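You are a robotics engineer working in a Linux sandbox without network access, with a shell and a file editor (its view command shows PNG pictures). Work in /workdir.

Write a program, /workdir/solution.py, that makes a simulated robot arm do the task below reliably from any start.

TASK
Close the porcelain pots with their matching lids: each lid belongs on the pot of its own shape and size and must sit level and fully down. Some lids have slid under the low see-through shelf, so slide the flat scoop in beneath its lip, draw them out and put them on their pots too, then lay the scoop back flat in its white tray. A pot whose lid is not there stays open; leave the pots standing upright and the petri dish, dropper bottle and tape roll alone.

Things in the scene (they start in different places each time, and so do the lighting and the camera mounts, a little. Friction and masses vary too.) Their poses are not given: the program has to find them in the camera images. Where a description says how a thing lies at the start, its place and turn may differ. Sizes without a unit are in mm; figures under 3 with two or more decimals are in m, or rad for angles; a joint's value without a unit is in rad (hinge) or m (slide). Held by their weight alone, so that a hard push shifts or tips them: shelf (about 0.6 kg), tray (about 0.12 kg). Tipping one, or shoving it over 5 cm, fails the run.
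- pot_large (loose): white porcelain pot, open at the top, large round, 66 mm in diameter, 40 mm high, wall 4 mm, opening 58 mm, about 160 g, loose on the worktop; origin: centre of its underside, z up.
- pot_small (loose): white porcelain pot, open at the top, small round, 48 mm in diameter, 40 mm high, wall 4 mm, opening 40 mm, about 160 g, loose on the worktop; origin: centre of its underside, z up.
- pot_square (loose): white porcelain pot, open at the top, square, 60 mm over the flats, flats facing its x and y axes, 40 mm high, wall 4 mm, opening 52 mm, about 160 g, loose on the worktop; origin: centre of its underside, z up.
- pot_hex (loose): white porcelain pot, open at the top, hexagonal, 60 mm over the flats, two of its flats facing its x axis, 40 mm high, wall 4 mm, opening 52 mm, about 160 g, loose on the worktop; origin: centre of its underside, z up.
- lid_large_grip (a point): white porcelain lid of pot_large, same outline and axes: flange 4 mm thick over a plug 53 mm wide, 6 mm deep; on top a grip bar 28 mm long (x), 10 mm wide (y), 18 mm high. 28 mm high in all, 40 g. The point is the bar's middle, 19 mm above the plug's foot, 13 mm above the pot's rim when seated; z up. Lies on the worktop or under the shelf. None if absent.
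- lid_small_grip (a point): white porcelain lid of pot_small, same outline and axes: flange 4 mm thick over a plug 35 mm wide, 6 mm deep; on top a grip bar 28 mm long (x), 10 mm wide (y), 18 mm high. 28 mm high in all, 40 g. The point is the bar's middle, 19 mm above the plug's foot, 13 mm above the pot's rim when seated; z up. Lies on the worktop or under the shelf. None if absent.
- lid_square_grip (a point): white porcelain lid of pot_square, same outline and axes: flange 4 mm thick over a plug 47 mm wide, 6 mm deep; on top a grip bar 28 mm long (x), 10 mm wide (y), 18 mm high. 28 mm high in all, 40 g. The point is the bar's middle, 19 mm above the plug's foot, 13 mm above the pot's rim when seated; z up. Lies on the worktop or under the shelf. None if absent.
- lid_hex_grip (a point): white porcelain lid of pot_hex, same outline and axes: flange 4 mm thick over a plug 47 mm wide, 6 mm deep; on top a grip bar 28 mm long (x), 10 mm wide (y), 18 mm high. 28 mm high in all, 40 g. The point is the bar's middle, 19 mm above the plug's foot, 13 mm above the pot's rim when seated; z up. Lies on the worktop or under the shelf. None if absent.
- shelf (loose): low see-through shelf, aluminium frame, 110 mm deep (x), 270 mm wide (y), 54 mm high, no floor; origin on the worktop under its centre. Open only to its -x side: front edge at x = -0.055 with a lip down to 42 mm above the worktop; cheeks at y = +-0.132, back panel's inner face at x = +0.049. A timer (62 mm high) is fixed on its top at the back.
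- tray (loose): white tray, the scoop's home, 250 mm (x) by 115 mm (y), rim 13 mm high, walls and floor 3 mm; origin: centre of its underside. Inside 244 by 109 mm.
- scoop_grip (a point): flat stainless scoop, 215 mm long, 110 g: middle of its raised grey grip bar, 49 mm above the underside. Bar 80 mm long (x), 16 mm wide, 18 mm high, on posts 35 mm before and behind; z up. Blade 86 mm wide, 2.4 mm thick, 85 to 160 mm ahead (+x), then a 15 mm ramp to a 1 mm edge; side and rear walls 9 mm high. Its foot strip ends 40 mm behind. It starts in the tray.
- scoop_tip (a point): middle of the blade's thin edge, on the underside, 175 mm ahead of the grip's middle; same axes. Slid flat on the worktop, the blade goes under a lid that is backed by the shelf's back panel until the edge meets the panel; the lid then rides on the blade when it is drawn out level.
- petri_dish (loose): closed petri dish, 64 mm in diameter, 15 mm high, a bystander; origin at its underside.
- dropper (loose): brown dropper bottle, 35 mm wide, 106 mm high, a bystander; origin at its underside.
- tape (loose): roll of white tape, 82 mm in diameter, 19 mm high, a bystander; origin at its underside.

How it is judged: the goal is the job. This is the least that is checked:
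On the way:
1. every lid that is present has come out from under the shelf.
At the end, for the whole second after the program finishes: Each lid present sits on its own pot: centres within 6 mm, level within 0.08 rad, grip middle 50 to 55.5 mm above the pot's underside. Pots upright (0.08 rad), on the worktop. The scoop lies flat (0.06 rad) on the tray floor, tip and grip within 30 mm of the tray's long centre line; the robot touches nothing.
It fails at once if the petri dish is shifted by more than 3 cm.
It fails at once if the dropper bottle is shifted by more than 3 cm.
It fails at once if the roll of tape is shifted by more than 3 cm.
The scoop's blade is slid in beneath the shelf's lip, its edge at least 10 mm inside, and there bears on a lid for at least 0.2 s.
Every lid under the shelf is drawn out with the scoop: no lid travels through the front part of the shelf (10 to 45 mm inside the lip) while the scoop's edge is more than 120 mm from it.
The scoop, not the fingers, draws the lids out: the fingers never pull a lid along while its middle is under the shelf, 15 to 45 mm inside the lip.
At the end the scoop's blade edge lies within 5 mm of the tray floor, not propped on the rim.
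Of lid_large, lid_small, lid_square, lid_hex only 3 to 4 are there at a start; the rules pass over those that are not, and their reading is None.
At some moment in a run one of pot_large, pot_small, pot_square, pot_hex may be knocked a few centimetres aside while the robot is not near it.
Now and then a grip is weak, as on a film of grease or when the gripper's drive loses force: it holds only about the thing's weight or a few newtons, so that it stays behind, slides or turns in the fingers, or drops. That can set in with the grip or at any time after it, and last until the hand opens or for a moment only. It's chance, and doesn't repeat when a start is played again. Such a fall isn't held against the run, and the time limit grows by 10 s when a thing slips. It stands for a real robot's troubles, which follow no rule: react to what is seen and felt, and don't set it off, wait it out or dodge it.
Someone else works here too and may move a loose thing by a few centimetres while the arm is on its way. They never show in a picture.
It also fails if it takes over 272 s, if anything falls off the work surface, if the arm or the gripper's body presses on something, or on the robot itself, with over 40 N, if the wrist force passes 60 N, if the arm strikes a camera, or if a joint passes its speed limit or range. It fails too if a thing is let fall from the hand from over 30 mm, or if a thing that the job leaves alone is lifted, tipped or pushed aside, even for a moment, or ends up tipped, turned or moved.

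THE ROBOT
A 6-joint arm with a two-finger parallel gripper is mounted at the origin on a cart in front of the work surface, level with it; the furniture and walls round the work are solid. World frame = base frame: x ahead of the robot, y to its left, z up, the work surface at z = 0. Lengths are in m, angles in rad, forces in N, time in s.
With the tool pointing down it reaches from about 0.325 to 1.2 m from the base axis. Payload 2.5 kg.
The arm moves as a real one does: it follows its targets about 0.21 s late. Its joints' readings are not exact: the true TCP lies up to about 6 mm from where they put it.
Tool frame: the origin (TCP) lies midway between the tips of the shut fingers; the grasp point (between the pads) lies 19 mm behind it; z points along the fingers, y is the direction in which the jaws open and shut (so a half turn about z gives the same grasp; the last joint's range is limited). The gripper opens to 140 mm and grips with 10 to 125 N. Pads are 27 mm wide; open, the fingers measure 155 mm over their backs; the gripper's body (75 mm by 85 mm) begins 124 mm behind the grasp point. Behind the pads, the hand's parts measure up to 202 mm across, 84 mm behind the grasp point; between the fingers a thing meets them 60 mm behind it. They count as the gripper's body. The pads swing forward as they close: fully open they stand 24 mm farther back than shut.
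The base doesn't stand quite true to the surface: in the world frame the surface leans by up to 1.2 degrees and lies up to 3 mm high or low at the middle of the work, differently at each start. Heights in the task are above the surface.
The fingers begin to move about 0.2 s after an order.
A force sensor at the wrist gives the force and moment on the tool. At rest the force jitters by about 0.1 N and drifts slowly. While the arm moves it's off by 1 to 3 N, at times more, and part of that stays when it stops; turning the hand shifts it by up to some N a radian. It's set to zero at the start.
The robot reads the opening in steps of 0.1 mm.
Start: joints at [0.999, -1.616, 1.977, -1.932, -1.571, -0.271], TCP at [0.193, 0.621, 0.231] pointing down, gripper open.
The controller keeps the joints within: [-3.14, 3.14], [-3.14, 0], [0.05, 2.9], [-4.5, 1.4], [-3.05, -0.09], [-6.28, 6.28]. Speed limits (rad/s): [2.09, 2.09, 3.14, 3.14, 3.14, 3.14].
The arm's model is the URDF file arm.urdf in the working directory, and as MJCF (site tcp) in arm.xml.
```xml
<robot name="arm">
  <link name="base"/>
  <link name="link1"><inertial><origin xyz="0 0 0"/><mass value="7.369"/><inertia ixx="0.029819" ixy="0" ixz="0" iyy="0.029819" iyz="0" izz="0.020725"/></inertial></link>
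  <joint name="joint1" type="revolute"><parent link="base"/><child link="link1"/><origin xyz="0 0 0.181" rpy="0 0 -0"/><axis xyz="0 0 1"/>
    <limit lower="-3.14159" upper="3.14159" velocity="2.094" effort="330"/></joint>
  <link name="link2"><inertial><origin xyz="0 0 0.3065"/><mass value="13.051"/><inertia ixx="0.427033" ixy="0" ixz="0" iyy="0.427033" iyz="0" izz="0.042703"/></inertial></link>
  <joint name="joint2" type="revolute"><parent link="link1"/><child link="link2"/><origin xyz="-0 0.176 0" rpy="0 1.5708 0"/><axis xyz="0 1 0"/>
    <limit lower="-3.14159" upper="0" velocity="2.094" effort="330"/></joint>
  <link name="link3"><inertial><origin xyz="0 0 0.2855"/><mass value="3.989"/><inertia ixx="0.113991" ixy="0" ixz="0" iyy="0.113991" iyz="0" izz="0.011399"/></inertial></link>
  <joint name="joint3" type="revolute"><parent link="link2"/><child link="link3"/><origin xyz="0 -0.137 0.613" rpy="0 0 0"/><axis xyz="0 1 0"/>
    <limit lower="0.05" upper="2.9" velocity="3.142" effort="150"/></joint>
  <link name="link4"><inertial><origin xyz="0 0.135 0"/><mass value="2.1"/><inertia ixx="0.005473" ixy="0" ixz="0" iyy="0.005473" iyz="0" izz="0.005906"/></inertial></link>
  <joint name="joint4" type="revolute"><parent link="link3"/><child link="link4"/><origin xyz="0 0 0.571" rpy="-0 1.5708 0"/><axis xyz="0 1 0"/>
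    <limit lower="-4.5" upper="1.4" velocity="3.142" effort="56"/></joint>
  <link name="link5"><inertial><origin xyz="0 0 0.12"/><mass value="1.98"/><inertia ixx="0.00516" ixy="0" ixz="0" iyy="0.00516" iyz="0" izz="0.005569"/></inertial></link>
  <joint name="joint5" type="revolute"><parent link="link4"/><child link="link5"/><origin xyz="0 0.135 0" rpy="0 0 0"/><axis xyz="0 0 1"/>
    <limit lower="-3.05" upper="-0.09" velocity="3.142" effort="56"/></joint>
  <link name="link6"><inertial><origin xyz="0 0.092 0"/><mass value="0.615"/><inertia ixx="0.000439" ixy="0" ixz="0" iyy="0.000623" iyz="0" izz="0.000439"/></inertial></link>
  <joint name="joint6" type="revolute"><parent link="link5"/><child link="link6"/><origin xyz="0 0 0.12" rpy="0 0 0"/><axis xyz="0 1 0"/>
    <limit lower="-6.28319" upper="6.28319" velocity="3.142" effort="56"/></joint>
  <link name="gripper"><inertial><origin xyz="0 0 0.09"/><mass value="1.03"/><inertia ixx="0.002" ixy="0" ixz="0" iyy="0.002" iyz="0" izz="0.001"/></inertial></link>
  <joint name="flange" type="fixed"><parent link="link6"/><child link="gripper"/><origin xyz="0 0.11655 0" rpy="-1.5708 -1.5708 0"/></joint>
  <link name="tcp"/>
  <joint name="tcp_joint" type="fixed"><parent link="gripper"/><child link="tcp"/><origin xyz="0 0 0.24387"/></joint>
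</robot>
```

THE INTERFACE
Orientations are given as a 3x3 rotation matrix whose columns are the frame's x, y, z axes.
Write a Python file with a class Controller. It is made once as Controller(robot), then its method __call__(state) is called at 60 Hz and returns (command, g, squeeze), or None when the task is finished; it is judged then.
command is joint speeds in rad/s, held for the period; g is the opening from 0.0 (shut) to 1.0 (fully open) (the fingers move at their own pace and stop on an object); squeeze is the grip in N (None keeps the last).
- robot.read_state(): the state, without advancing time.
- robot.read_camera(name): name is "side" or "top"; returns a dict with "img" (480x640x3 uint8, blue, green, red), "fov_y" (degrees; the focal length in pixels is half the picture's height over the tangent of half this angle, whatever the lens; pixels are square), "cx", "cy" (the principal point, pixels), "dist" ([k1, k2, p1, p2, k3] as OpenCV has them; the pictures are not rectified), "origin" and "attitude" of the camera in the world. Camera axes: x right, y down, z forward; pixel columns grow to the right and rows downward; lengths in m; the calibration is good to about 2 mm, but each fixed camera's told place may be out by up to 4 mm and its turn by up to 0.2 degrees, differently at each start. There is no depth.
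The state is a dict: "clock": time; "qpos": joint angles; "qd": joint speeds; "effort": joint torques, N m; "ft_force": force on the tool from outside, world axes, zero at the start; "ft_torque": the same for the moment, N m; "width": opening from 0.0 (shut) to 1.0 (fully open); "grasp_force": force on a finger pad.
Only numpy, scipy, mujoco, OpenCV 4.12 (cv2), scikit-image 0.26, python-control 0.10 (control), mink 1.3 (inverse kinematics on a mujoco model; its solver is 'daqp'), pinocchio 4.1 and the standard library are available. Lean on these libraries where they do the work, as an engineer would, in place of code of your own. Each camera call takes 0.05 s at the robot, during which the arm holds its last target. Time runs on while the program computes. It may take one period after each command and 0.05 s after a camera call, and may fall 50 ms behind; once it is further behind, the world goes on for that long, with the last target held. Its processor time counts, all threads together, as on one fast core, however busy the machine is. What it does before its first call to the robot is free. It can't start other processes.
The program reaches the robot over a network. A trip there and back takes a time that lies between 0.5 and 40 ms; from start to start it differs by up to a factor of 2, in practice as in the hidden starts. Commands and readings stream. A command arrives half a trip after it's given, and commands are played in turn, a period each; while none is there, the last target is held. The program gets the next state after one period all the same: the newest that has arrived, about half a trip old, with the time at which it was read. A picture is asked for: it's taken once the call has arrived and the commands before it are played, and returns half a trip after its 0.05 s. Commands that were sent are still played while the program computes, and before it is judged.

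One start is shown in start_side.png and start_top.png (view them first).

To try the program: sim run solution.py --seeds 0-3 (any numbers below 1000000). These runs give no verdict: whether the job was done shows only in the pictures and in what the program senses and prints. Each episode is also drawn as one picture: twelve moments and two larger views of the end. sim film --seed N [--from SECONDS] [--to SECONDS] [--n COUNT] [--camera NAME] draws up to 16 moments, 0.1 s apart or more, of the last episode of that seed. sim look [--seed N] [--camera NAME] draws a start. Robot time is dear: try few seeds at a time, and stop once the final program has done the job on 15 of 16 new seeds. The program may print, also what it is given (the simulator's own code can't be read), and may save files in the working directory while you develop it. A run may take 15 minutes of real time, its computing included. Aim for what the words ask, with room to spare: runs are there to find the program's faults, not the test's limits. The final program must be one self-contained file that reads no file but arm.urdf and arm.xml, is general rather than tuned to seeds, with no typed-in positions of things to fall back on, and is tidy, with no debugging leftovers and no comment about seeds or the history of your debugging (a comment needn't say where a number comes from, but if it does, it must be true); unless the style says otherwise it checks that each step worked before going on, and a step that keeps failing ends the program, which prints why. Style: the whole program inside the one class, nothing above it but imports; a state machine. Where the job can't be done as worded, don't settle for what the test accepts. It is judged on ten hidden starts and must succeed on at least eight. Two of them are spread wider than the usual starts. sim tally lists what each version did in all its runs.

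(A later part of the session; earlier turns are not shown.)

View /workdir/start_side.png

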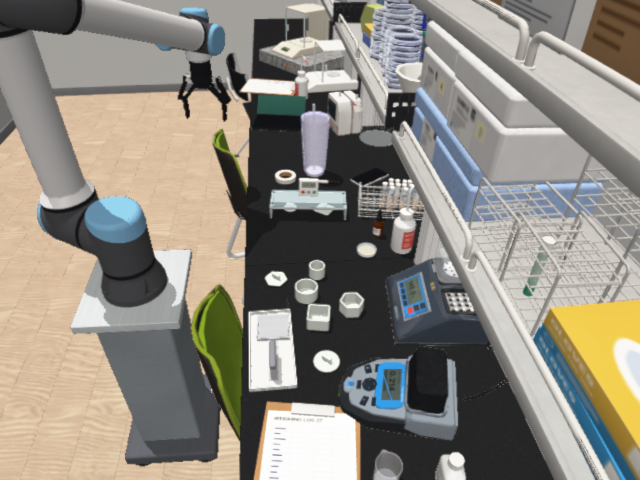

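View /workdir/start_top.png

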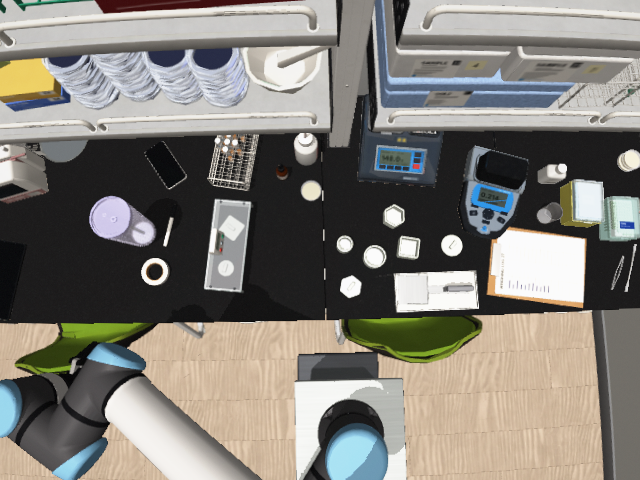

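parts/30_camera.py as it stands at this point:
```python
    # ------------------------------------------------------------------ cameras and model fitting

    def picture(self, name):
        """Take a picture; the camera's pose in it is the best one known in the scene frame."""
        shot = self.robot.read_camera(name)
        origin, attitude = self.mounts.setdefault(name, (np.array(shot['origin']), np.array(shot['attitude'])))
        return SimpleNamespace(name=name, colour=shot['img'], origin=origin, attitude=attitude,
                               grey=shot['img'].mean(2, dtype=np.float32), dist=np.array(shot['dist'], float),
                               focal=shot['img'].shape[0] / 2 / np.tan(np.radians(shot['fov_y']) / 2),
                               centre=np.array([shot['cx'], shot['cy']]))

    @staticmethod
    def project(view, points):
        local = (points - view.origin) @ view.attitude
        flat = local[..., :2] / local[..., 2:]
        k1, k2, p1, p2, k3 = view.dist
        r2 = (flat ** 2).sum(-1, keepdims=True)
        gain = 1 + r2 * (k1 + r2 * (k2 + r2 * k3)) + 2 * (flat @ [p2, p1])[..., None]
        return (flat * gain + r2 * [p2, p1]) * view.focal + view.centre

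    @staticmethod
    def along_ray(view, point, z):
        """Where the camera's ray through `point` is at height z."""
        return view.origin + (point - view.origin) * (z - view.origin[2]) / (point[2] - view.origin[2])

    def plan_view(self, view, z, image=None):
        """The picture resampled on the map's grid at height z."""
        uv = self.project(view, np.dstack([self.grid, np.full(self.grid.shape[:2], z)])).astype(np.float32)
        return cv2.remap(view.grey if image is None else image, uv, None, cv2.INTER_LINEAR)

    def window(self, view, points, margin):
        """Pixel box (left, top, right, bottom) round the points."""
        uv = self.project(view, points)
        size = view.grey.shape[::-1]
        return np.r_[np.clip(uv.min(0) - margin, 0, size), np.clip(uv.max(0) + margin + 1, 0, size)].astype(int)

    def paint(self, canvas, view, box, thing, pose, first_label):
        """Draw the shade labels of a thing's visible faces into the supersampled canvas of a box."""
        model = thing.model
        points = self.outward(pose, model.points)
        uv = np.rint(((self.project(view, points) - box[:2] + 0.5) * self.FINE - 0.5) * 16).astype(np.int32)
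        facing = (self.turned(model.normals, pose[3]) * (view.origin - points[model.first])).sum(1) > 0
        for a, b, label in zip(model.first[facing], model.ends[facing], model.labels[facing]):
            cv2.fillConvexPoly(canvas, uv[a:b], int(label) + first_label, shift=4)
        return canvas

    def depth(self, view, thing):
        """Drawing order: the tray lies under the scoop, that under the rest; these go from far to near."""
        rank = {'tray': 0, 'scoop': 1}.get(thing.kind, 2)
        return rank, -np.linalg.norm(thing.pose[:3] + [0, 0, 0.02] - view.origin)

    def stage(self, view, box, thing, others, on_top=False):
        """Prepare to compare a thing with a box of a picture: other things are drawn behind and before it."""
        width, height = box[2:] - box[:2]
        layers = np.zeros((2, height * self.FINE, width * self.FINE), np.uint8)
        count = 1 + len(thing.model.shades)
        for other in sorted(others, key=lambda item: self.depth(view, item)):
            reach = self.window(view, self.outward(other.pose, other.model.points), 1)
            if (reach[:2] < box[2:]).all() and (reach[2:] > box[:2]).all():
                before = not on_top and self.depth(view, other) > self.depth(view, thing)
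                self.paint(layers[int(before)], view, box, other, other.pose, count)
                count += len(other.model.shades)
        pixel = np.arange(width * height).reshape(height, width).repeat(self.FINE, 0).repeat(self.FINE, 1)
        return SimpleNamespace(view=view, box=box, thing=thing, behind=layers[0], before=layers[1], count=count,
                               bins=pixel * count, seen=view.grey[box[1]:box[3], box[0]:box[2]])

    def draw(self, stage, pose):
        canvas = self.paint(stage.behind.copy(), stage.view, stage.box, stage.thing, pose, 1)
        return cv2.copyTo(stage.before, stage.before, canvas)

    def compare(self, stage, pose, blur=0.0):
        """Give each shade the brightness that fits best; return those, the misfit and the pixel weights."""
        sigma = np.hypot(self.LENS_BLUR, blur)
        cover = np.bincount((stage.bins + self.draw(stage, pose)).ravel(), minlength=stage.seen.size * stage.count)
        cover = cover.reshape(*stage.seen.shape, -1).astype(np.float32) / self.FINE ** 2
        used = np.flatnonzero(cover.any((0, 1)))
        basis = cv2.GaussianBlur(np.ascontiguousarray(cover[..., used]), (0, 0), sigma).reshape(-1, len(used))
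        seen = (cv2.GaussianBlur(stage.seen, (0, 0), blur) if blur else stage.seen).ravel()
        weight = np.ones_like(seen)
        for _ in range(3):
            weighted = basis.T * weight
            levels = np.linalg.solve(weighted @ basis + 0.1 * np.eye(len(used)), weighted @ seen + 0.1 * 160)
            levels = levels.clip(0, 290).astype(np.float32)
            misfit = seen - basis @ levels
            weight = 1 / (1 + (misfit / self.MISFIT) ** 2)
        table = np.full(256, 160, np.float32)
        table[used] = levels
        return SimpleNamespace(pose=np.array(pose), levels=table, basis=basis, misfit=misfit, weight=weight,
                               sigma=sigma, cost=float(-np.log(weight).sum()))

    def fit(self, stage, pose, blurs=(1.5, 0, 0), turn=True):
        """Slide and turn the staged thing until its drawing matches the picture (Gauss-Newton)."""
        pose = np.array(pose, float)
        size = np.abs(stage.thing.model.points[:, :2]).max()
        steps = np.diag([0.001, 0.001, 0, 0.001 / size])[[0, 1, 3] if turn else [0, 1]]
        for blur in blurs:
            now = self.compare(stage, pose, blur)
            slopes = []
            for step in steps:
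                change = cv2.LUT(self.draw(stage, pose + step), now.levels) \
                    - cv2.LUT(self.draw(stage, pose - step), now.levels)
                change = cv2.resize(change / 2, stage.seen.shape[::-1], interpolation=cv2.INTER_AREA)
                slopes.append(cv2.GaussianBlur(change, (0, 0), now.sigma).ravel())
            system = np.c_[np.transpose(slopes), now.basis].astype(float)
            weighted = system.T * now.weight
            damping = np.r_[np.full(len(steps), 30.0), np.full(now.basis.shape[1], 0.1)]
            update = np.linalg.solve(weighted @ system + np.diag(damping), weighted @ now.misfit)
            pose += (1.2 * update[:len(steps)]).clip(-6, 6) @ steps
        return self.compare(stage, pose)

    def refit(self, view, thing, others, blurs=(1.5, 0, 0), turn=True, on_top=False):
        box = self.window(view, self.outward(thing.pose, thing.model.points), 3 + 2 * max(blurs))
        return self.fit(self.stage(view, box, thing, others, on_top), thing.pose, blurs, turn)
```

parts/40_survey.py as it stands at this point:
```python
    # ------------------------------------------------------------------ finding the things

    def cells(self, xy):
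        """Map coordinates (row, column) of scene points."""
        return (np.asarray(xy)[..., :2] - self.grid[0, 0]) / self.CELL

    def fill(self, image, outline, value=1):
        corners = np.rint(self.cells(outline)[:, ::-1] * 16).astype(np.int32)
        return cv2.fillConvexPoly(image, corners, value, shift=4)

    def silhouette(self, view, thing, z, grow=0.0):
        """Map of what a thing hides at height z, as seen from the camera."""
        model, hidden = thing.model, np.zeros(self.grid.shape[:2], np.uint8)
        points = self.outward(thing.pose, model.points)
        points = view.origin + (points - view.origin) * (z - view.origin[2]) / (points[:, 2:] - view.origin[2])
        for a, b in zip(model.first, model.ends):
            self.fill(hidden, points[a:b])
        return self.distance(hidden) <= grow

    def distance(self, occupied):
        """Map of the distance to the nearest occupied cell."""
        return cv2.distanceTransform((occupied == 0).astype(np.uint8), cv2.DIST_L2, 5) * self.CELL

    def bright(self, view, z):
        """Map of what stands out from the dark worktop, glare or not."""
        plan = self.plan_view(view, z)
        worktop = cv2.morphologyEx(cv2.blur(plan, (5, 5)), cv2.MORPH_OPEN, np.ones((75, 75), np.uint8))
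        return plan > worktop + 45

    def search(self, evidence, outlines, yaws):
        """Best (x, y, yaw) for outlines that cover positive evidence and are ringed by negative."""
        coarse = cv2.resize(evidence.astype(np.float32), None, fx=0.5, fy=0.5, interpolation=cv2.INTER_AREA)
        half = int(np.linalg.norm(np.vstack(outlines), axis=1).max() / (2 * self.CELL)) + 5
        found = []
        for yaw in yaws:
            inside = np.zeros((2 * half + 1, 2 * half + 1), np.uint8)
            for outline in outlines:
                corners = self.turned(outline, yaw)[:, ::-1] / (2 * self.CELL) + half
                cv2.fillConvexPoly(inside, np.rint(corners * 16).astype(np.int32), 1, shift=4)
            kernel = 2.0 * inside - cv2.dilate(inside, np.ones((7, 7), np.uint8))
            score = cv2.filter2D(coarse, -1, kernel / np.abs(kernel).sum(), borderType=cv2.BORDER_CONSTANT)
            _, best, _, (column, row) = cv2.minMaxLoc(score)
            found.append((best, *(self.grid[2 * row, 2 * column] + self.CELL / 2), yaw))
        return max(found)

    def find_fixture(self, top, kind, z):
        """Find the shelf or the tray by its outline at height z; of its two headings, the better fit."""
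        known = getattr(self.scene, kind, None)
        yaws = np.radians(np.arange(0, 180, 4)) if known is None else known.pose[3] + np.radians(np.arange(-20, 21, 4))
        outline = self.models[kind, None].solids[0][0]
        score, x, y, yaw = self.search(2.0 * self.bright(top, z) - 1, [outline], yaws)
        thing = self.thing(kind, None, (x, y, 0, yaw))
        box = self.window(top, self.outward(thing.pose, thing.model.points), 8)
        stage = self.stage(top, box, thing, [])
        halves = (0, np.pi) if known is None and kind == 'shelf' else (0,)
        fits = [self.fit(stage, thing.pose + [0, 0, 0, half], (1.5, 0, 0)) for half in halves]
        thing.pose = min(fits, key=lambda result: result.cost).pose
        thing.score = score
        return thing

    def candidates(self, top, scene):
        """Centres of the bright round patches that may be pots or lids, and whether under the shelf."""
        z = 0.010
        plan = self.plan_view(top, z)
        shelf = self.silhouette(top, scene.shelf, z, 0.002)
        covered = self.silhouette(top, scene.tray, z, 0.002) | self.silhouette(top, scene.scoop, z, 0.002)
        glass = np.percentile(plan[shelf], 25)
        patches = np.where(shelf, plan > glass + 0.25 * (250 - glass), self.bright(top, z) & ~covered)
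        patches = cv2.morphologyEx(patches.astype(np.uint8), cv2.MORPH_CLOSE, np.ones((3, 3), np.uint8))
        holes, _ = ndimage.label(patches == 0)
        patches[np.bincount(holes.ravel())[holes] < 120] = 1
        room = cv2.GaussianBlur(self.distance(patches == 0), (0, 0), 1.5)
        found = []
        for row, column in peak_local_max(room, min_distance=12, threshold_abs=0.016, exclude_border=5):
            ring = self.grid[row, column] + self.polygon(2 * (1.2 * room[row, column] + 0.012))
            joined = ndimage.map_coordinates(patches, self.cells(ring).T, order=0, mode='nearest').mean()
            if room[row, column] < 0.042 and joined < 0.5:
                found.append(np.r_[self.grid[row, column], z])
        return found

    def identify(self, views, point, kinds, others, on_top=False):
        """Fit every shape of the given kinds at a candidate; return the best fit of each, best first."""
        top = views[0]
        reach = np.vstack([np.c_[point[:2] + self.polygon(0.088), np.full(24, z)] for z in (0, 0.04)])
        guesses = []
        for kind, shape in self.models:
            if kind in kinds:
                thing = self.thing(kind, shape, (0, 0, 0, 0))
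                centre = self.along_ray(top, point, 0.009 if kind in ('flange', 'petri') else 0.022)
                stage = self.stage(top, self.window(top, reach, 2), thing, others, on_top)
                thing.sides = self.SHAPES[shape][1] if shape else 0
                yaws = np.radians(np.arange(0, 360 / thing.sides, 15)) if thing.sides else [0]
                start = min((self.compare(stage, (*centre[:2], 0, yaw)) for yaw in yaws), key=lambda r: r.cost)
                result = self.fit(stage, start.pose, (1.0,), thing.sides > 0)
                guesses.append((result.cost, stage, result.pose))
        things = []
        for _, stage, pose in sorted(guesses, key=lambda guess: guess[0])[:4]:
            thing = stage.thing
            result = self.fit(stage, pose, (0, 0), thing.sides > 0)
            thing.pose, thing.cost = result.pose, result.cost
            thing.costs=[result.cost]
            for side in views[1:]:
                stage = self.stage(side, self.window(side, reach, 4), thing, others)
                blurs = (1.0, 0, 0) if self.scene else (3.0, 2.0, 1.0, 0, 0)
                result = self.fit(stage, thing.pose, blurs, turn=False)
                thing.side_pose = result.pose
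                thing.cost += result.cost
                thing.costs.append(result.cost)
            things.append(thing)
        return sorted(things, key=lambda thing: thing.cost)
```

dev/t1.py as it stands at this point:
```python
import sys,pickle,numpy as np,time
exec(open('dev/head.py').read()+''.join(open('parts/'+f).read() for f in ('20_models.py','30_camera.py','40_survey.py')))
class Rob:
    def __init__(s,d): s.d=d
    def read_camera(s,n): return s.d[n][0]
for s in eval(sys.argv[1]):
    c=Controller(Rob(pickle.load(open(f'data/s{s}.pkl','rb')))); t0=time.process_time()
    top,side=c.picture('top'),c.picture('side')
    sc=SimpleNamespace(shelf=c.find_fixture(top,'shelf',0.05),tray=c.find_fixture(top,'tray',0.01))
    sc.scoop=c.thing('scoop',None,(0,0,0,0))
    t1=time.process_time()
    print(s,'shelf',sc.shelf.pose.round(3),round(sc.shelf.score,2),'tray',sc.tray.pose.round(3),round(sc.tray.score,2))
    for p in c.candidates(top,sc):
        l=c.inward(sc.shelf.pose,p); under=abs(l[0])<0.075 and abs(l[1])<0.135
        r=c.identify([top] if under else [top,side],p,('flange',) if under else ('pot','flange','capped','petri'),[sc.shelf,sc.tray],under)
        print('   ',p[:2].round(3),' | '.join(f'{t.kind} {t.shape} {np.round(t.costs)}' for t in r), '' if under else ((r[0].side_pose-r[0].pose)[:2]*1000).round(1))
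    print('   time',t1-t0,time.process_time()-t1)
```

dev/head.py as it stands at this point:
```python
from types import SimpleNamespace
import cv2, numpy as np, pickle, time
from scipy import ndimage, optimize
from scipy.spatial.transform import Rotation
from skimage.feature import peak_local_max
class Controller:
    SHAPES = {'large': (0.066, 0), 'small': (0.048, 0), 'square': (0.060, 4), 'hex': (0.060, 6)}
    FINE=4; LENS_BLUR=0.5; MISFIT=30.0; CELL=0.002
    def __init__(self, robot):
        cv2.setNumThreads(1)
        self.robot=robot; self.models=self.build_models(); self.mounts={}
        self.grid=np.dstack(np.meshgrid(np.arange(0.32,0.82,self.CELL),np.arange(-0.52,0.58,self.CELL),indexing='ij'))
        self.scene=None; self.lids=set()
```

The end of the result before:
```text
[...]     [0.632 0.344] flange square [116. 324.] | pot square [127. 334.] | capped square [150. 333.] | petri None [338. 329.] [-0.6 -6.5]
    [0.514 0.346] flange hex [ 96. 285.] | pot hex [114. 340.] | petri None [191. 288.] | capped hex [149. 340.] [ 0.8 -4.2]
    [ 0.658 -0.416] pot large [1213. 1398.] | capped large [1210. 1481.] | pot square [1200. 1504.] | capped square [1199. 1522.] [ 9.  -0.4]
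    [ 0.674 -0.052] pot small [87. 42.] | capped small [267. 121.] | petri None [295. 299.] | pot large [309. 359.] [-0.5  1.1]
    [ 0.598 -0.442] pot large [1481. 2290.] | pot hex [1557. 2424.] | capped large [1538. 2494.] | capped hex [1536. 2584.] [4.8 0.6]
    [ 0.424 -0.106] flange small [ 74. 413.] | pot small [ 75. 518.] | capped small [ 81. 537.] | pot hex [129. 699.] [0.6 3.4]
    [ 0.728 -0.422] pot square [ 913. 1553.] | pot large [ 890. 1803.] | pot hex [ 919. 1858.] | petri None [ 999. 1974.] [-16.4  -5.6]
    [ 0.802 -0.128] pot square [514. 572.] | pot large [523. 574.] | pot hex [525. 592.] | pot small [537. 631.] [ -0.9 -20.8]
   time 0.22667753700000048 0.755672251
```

```bash
cd /workdir; python - <<'E'
s=open('parts/30_camera.py').read()
s=s.replace("""        canvas = self.paint(stage.behind.copy(), stage.view, stage.box, stage.thing, pose, 1)
""","""        \"\"\"Label image of the stage with the thing at a pose, or without it if that is None.\"\"\"
        canvas = stage.behind.copy()
        if pose is not None:
            self.paint(canvas, stage.view, stage.box, stage.thing, pose, 1)
""")
s=s.replace("SimpleNamespace(pose=np.array(pose), levels","SimpleNamespace(pose=pose, levels")
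s=s[:s.index("    def refit")]+'''    def refit(self, view, thing, others, blurs=(1.5, 0, 0), turn=True, on_top=False):
        """Fit a thing from its present pose; `gain` is how much of the picture it explains."""
        box = self.window(view, self.outward(thing.pose, thing.model.points), 3 + 2 * max(blurs))
        stage = self.stage(view, box, thing, others, on_top)
        result = self.fit(stage, thing.pose, blurs, turn)
        result.gain = self.compare(stage, None).cost - result.cost
        return result

'''
open('parts/30_camera.py','w').write(s)
s=open('parts/40_survey.py').read()
s=s[:s.index("    def candidates")]+'''    def find_scoop(self, top, scene):
        """Try the scoop where its outline or its grey bar shows, and in the tray; keep the best fit."""
        (blade, _), (strip, _), _ = self.models['scoop', None].solids
        yaws = np.radians(np.arange(0, 360, 8))
        elsewhere = ~self.silhouette(top, scene.shelf, 0.005, 0.004) & ~self.silhouette(top, scene.tray, 0.005, 0.004)
        shift = np.array([0.0675, 0])
        _, x, y, yaw = self.search((2.0 * self.bright(top, 0.005) - 1) * elsewhere, [blade - shift, strip - shift], yaws)
        starts = [(*((x, y) - self.turned(shift, yaw)), 0, yaw)]
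        plan = self.plan_view(top, 0.058)
        _, x, y, yaw = self.search(2.0 * ((plan > 75) & (plan < 180)) - 1, [self.rect(-0.04, 0.04, -0.008, 0.008)],
                                   yaws[yaws < np.pi])
        for half in (0, np.pi):
            heading = scene.tray.pose[3] + half
            starts += [(x, y, 0, yaw + half), (*(scene.tray.pose[:2] - self.turned(shift, heading)), 0, heading)]
        fits = []
        for start in starts:
            scoop = self.thing('scoop', None, start)
            in_tray = self.inward(scene.tray.pose, self.outward(scoop.pose, shift))
            scoop.pose[2] = 0.003 if (np.abs(in_tray) < (0.125, 0.058)).all() else 0.0
            fits.append(self.refit(top, scoop, [scene.tray, scene.shelf], (2.0, 1.0)))
        scoop = self.thing('scoop', None, max(fits, key=lambda result: result.gain).pose)
        result = self.refit(top, scoop, [scene.tray, scene.shelf], (0.7, 0, 0))
        scoop.pose, scoop.score = result.pose, result.gain
        return scoop

    def find_dropper(self, top):
        """The dropper bottle is the only brown thing that is neither bright nor black."""
        blue, green, red = np.moveaxis(self.plan_view(top, 0.05, top.colour).astype(np.float32), 2, 0)
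        brown = (red > blue + 15) & (red > 1.45 * green)
        brown &= self.distance(ndimage.binary_opening(self.bright(top, 0.05), iterations=5)) > 0.01
        share = cv2.blur(brown.astype(np.float32), (15, 15))
        row, column = np.unravel_index(share.argmax(), share.shape)
        return [self.thing('dropper', None, (*self.grid[row, column], 0, 0))] if share.max() > 0.12 else []

    def candidates(self, top, scene):
        """Centres of the bright, roundish patches that may be pots or lids."""
        z = 0.010
        plan = self.plan_view(top, z)
        shelf = self.silhouette(top, scene.shelf, z)
        covered = self.silhouette(top, scene.tray, z, 0.002) | self.silhouette(top, scene.scoop, z, 0.002)
        glass = np.percentile(plan[shelf], 25)
        patches = np.where(shelf, plan > glass + 0.25 * (250 - glass), self.bright(top, z) & ~covered)
        patches = cv2.morphologyEx(patches.astype(np.uint8), cv2.MORPH_CLOSE, np.ones((4, 4), np.uint8))
        holes, _ = ndimage.label(patches == 0)
        patches[np.bincount(holes.ravel())[holes] < 120] = 1
        room = cv2.GaussianBlur(self.distance(patches == 0), (0, 0), 1.5)
        found = []
        for row, column in peak_local_max(room, min_distance=12, threshold_abs=0.014, exclude_border=5):
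            ring = self.grid[row, column] + self.polygon(2 * (1.2 * room[row, column] + 0.012))
            joined = ndimage.map_coordinates(patches, self.cells(ring).T, order=0, mode='nearest').mean()
            if room[row, column] < 0.042 and joined < 0.55:
                found.append(np.r_[self.grid[row, column], z])
        return found

    def identify(self, views, point, kinds, others, on_top=False):
        """Fit every shape of the given kinds at a candidate; return the plausible ones, best first."""
        top = views[0]
        reach = np.vstack([np.c_[point[:2] + self.polygon(0.088), np.full(24, z)] for z in (0, 0.04)])
        guesses = []
        for kind, shape in self.models:
            if kind in kinds:
                thing = self.thing(kind, shape, (0, 0, 0, 0))
                centre = self.along_ray(top, point, self.MIDDLE[kind])
                stage = self.stage(top, self.window(top, reach, 2), thing, others, on_top)
                sides = self.sides(thing)
                yaws = np.radians(np.arange(0, 360 / sides, 15)) if sides else [0]
                start = min((self.compare(stage, np.r_[centre[:2], 0, yaw]) for yaw in yaws), key=lambda r: r.cost)
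                guesses.append((self.fit(stage, start.pose, (1.0,), sides > 0), stage))
        empty = self.compare(stage, None).cost
        things = []
        for guess, stage in sorted(guesses, key=lambda guess: guess[0].cost)[:3]:
            thing = stage.thing
            result = self.fit(stage, guess.pose, (0, 0), self.sides(thing) > 0)
            thing.pose, thing.cost, thing.score = result.pose, result.cost, 1 - result.cost / empty
            if thing.score > (0.3 if on_top else 0.6):
                for side in views[1:]:
                    stage = self.stage(side, self.window(side, reach, 4), thing, others)
                    result = self.fit(stage, thing.pose, (1.0, 0, 0) if self.scene else (3.0, 2.0, 1.0, 0, 0), False)
                    thing.side_pose = result.pose
                    thing.cost += result.cost
                things.append(thing)
        return sorted(things, key=lambda thing: thing.cost)

    def sides(self, thing):
        return self.SHAPES[thing.shape][1] if thing.shape else 0

    def with_bar(self, views, flange, others):
        """The whole lid for a fitted flange: of the headings its outline allows, the one its bar shows."""
        sides = self.sides(flange)
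        yaws = flange.pose[3] + np.arange(0, np.pi - 0.01, 2 * np.pi / sides if sides else np.pi / 18)
        lid = self.thing('lid', flange.shape, flange.pose)
        costs = np.zeros(len(yaws))
        for view in views:
            centre = (flange.side_pose if view.name == 'side' else flange.pose)[:3]
            box = self.window(view, centre + lid.model.points, 1)
            stage = self.stage(view, box, lid, others)
            costs += [self.compare(stage, np.r_[centre, yaw]).cost for yaw in yaws]
        lid.pose[3] = yaws[costs.argmin()]
        lid.costs=costs
        return lid

    def align_cameras(self, top, side, things):
        """Correct the mounts so that both cameras see the things in the same places on the worktop z = 0."""
        heights = np.array([self.MIDDLE[thing.kind] for thing in things])
        rays = [np.c_[[thing.pose[:2] for thing in things], heights] - top.origin,
                np.c_[[thing.side_pose[:2] for thing in things], heights] - side.origin]
        middle = np.r_[self.grid.mean((0, 1)), 0]
        spread = np.r_[np.tile([0.002] * 3 + [0.0018] * 3, 2), 0.012, 0.012, 0.002]

        def mounts(x):
            x = x * spread
            lean = Rotation.from_rotvec([x[12], x[13], 0])
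            for view, error in ((top, x[:6]), (side, x[6:12])):
                yield (lean.apply(view.origin + error[:3] - middle) + middle + [0, 0, x[14]],
                       lean * Rotation.from_rotvec(error[3:]))

        def misfit(x):
            places = []
            for (origin, turn), ray in zip(mounts(x), rays):
                ray = turn.apply(ray)
                places.append((origin + ray * ((heights - origin[2]) / ray[:, 2])[:, None])[:, :2])
            return np.r_[np.arcsinh((places[0] - places[1]).ravel() / 0.0005), x]

        solution = optimize.least_squares(misfit, np.zeros(15)); x=solution.x
        self.dbg=np.sinh(solution.fun[:-15]).reshape(-1,2)*0.5, x
        for view, (origin, turn) in zip((top, side), mounts(x)):
            view.origin, view.attitude = self.mounts[view.name] = origin, turn.as_matrix() @ view.attitude
        back = Rotation.from_rotvec([*(x * spread)[12:14], 0]).inv()
        return np.c_[back.as_matrix(), middle - back.apply(middle + [0, 0, (x * spread)[14]])]

'''
open('parts/40_survey.py','w').write(s)
s=open('dev/head.py').read()
s=s.replace("CELL=0.002","CELL=0.002\n    MIDDLE={'flange':0.009,'petri':0.010,'pot':0.022,'capped':0.024,'tray':0.008,'shelf':0.048}")
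open('dev/head.py','w').write(s)
E
cat > dev/t1.py <<'E'
import sys,pickle,numpy as np,time
exec(open('dev/head.py').read()+''.join(open('parts/'+f).read() for f in ('20_models.py','30_camera.py','40_survey.py')))
class Rob:
    def __init__(s,d): s.d=d
    def read_camera(s,n): return s.d[n][0]
def crop(c,view,p,t,half=0.045,n=120):
    g=np.linspace(half,-half,n); X,Y=np.meshgrid(g,g,indexing='ij')
    uv=c.project(view,np.dstack([X+p[0],Y+p[1],X*0+p[2]+0.01])).astype(np.float32)
    im=cv2.remap(view.colour,uv,None,cv2.INTER_CUBIC)
    d=np.array([-np.sin(p[3]),-np.cos(p[3])])
    for sg in (1,-1): cv2.line(im,tuple((n/2+sg*d*28).astype(int)),tuple((n/2+sg*d*55).astype(int)),(0,0,255),1)
    cv2.putText(im,t,(2,12),0,0.4,(0,255,255)); return im
def one(s):
    c=Controller(Rob(pickle.load(open(f'data/s{s}.pkl','rb')))); t0=time.process_time(); ims=[]
    top,side=c.picture('top'),c.picture('side')
    for it in range(2):
        sc=SimpleNamespace(shelf=c.find_fixture(top,'shelf',0.05),tray=c.find_fixture(top,'tray',0.01))
        sc.scoop=c.find_scoop(top,sc); th=[];und=[]; rej=[]
        for p in c.candidates(top,sc):
            l=c.inward(sc.shelf.pose,p); under=-0.085<l[0]<0.055 and abs(l[1])<0.135
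            r=c.identify([top] if under else [top,side],p,('flange',) if under else ('pot','flange','capped','petri'),[sc.shelf,sc.tray],under)
            if r: (und if under else th).append(r[0]); r[0].margin=r[1].cost-r[0].cost if len(r)>1 else 999
        for t in th:
            t.side_pose=c.refit(side,SimpleNamespace(**{**vars(t),'pose':t.side_pose}),[SimpleNamespace(**{**vars(o),'pose':o.side_pose}) for o in th if o is not t]+[sc.tray,sc.shelf],(0,0),False).pose
        if it==0:
            for t in (sc.shelf,sc.tray): t.side_pose=c.refit(side,t,[],(3,3,2,1,0,0)).pose
            c.align_cameras(top,side,th+[sc.shelf,sc.tray]); c.scene=sc
    sp=c.refit(side,sc.scoop,[sc.tray],(1,0,0)).pose
    out=f"{s} sh {sc.shelf.score:.2f} tr {sc.tray.score:.2f} scoop {sc.scoop.score:.0f} {(c.inward(sc.tray.pose,sc.scoop.pose[:2])*1e3).round(1)} {np.degrees(c.wrap(sc.scoop.pose[3]-sc.tray.pose[3],np.pi)):.1f} d{((sp-sc.scoop.pose)*[1e3,1e3,0,57.3]).round(1)} drop {[t.pose[:2].round(2).tolist() for t in c.find_dropper(top)]} res {np.abs(c.dbg[0][:-2]).max():.1f} {c.dbg[0][-2:].round(1).tolist()} t {time.process_time()-t0:.1f}\n     "
    out+=' '.join(f"{t.kind[:2]}-{(t.shape or '')[:2]}:{t.score:.2f}/{t.margin:.0f}" for t in sorted(th,key=lambda t:t.kind))+' U '+' '.join(f"{t.shape[:2]}:{t.score:.2f}/{t.margin:.0f}" for t in und)
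    for t in th:
        if t.kind=='flange':
            l=c.with_bar([top,side],t,[o for o in th if o is not t]+[sc.shelf])
            ims.append(np.hstack([crop(c,top,l.pose,f'{s}'),crop(c,side,l.pose,'')]))
    return out,ims
if __name__=='__main__':
    from multiprocessing import Pool
    ims=[]
    for o,i in Pool(4).imap(one,eval(sys.argv[1])): print(o); ims+=i
    ims+=[ims[0]*0]*(-len(ims)%8); cv2.imwrite('dev/a.png',np.vstack([np.hstack(ims[i:i+8]) for i in range(0,len(ims),8)]))
E
OMP_NUM_THREADS=1 python dev/t1.py "range(72)"
```

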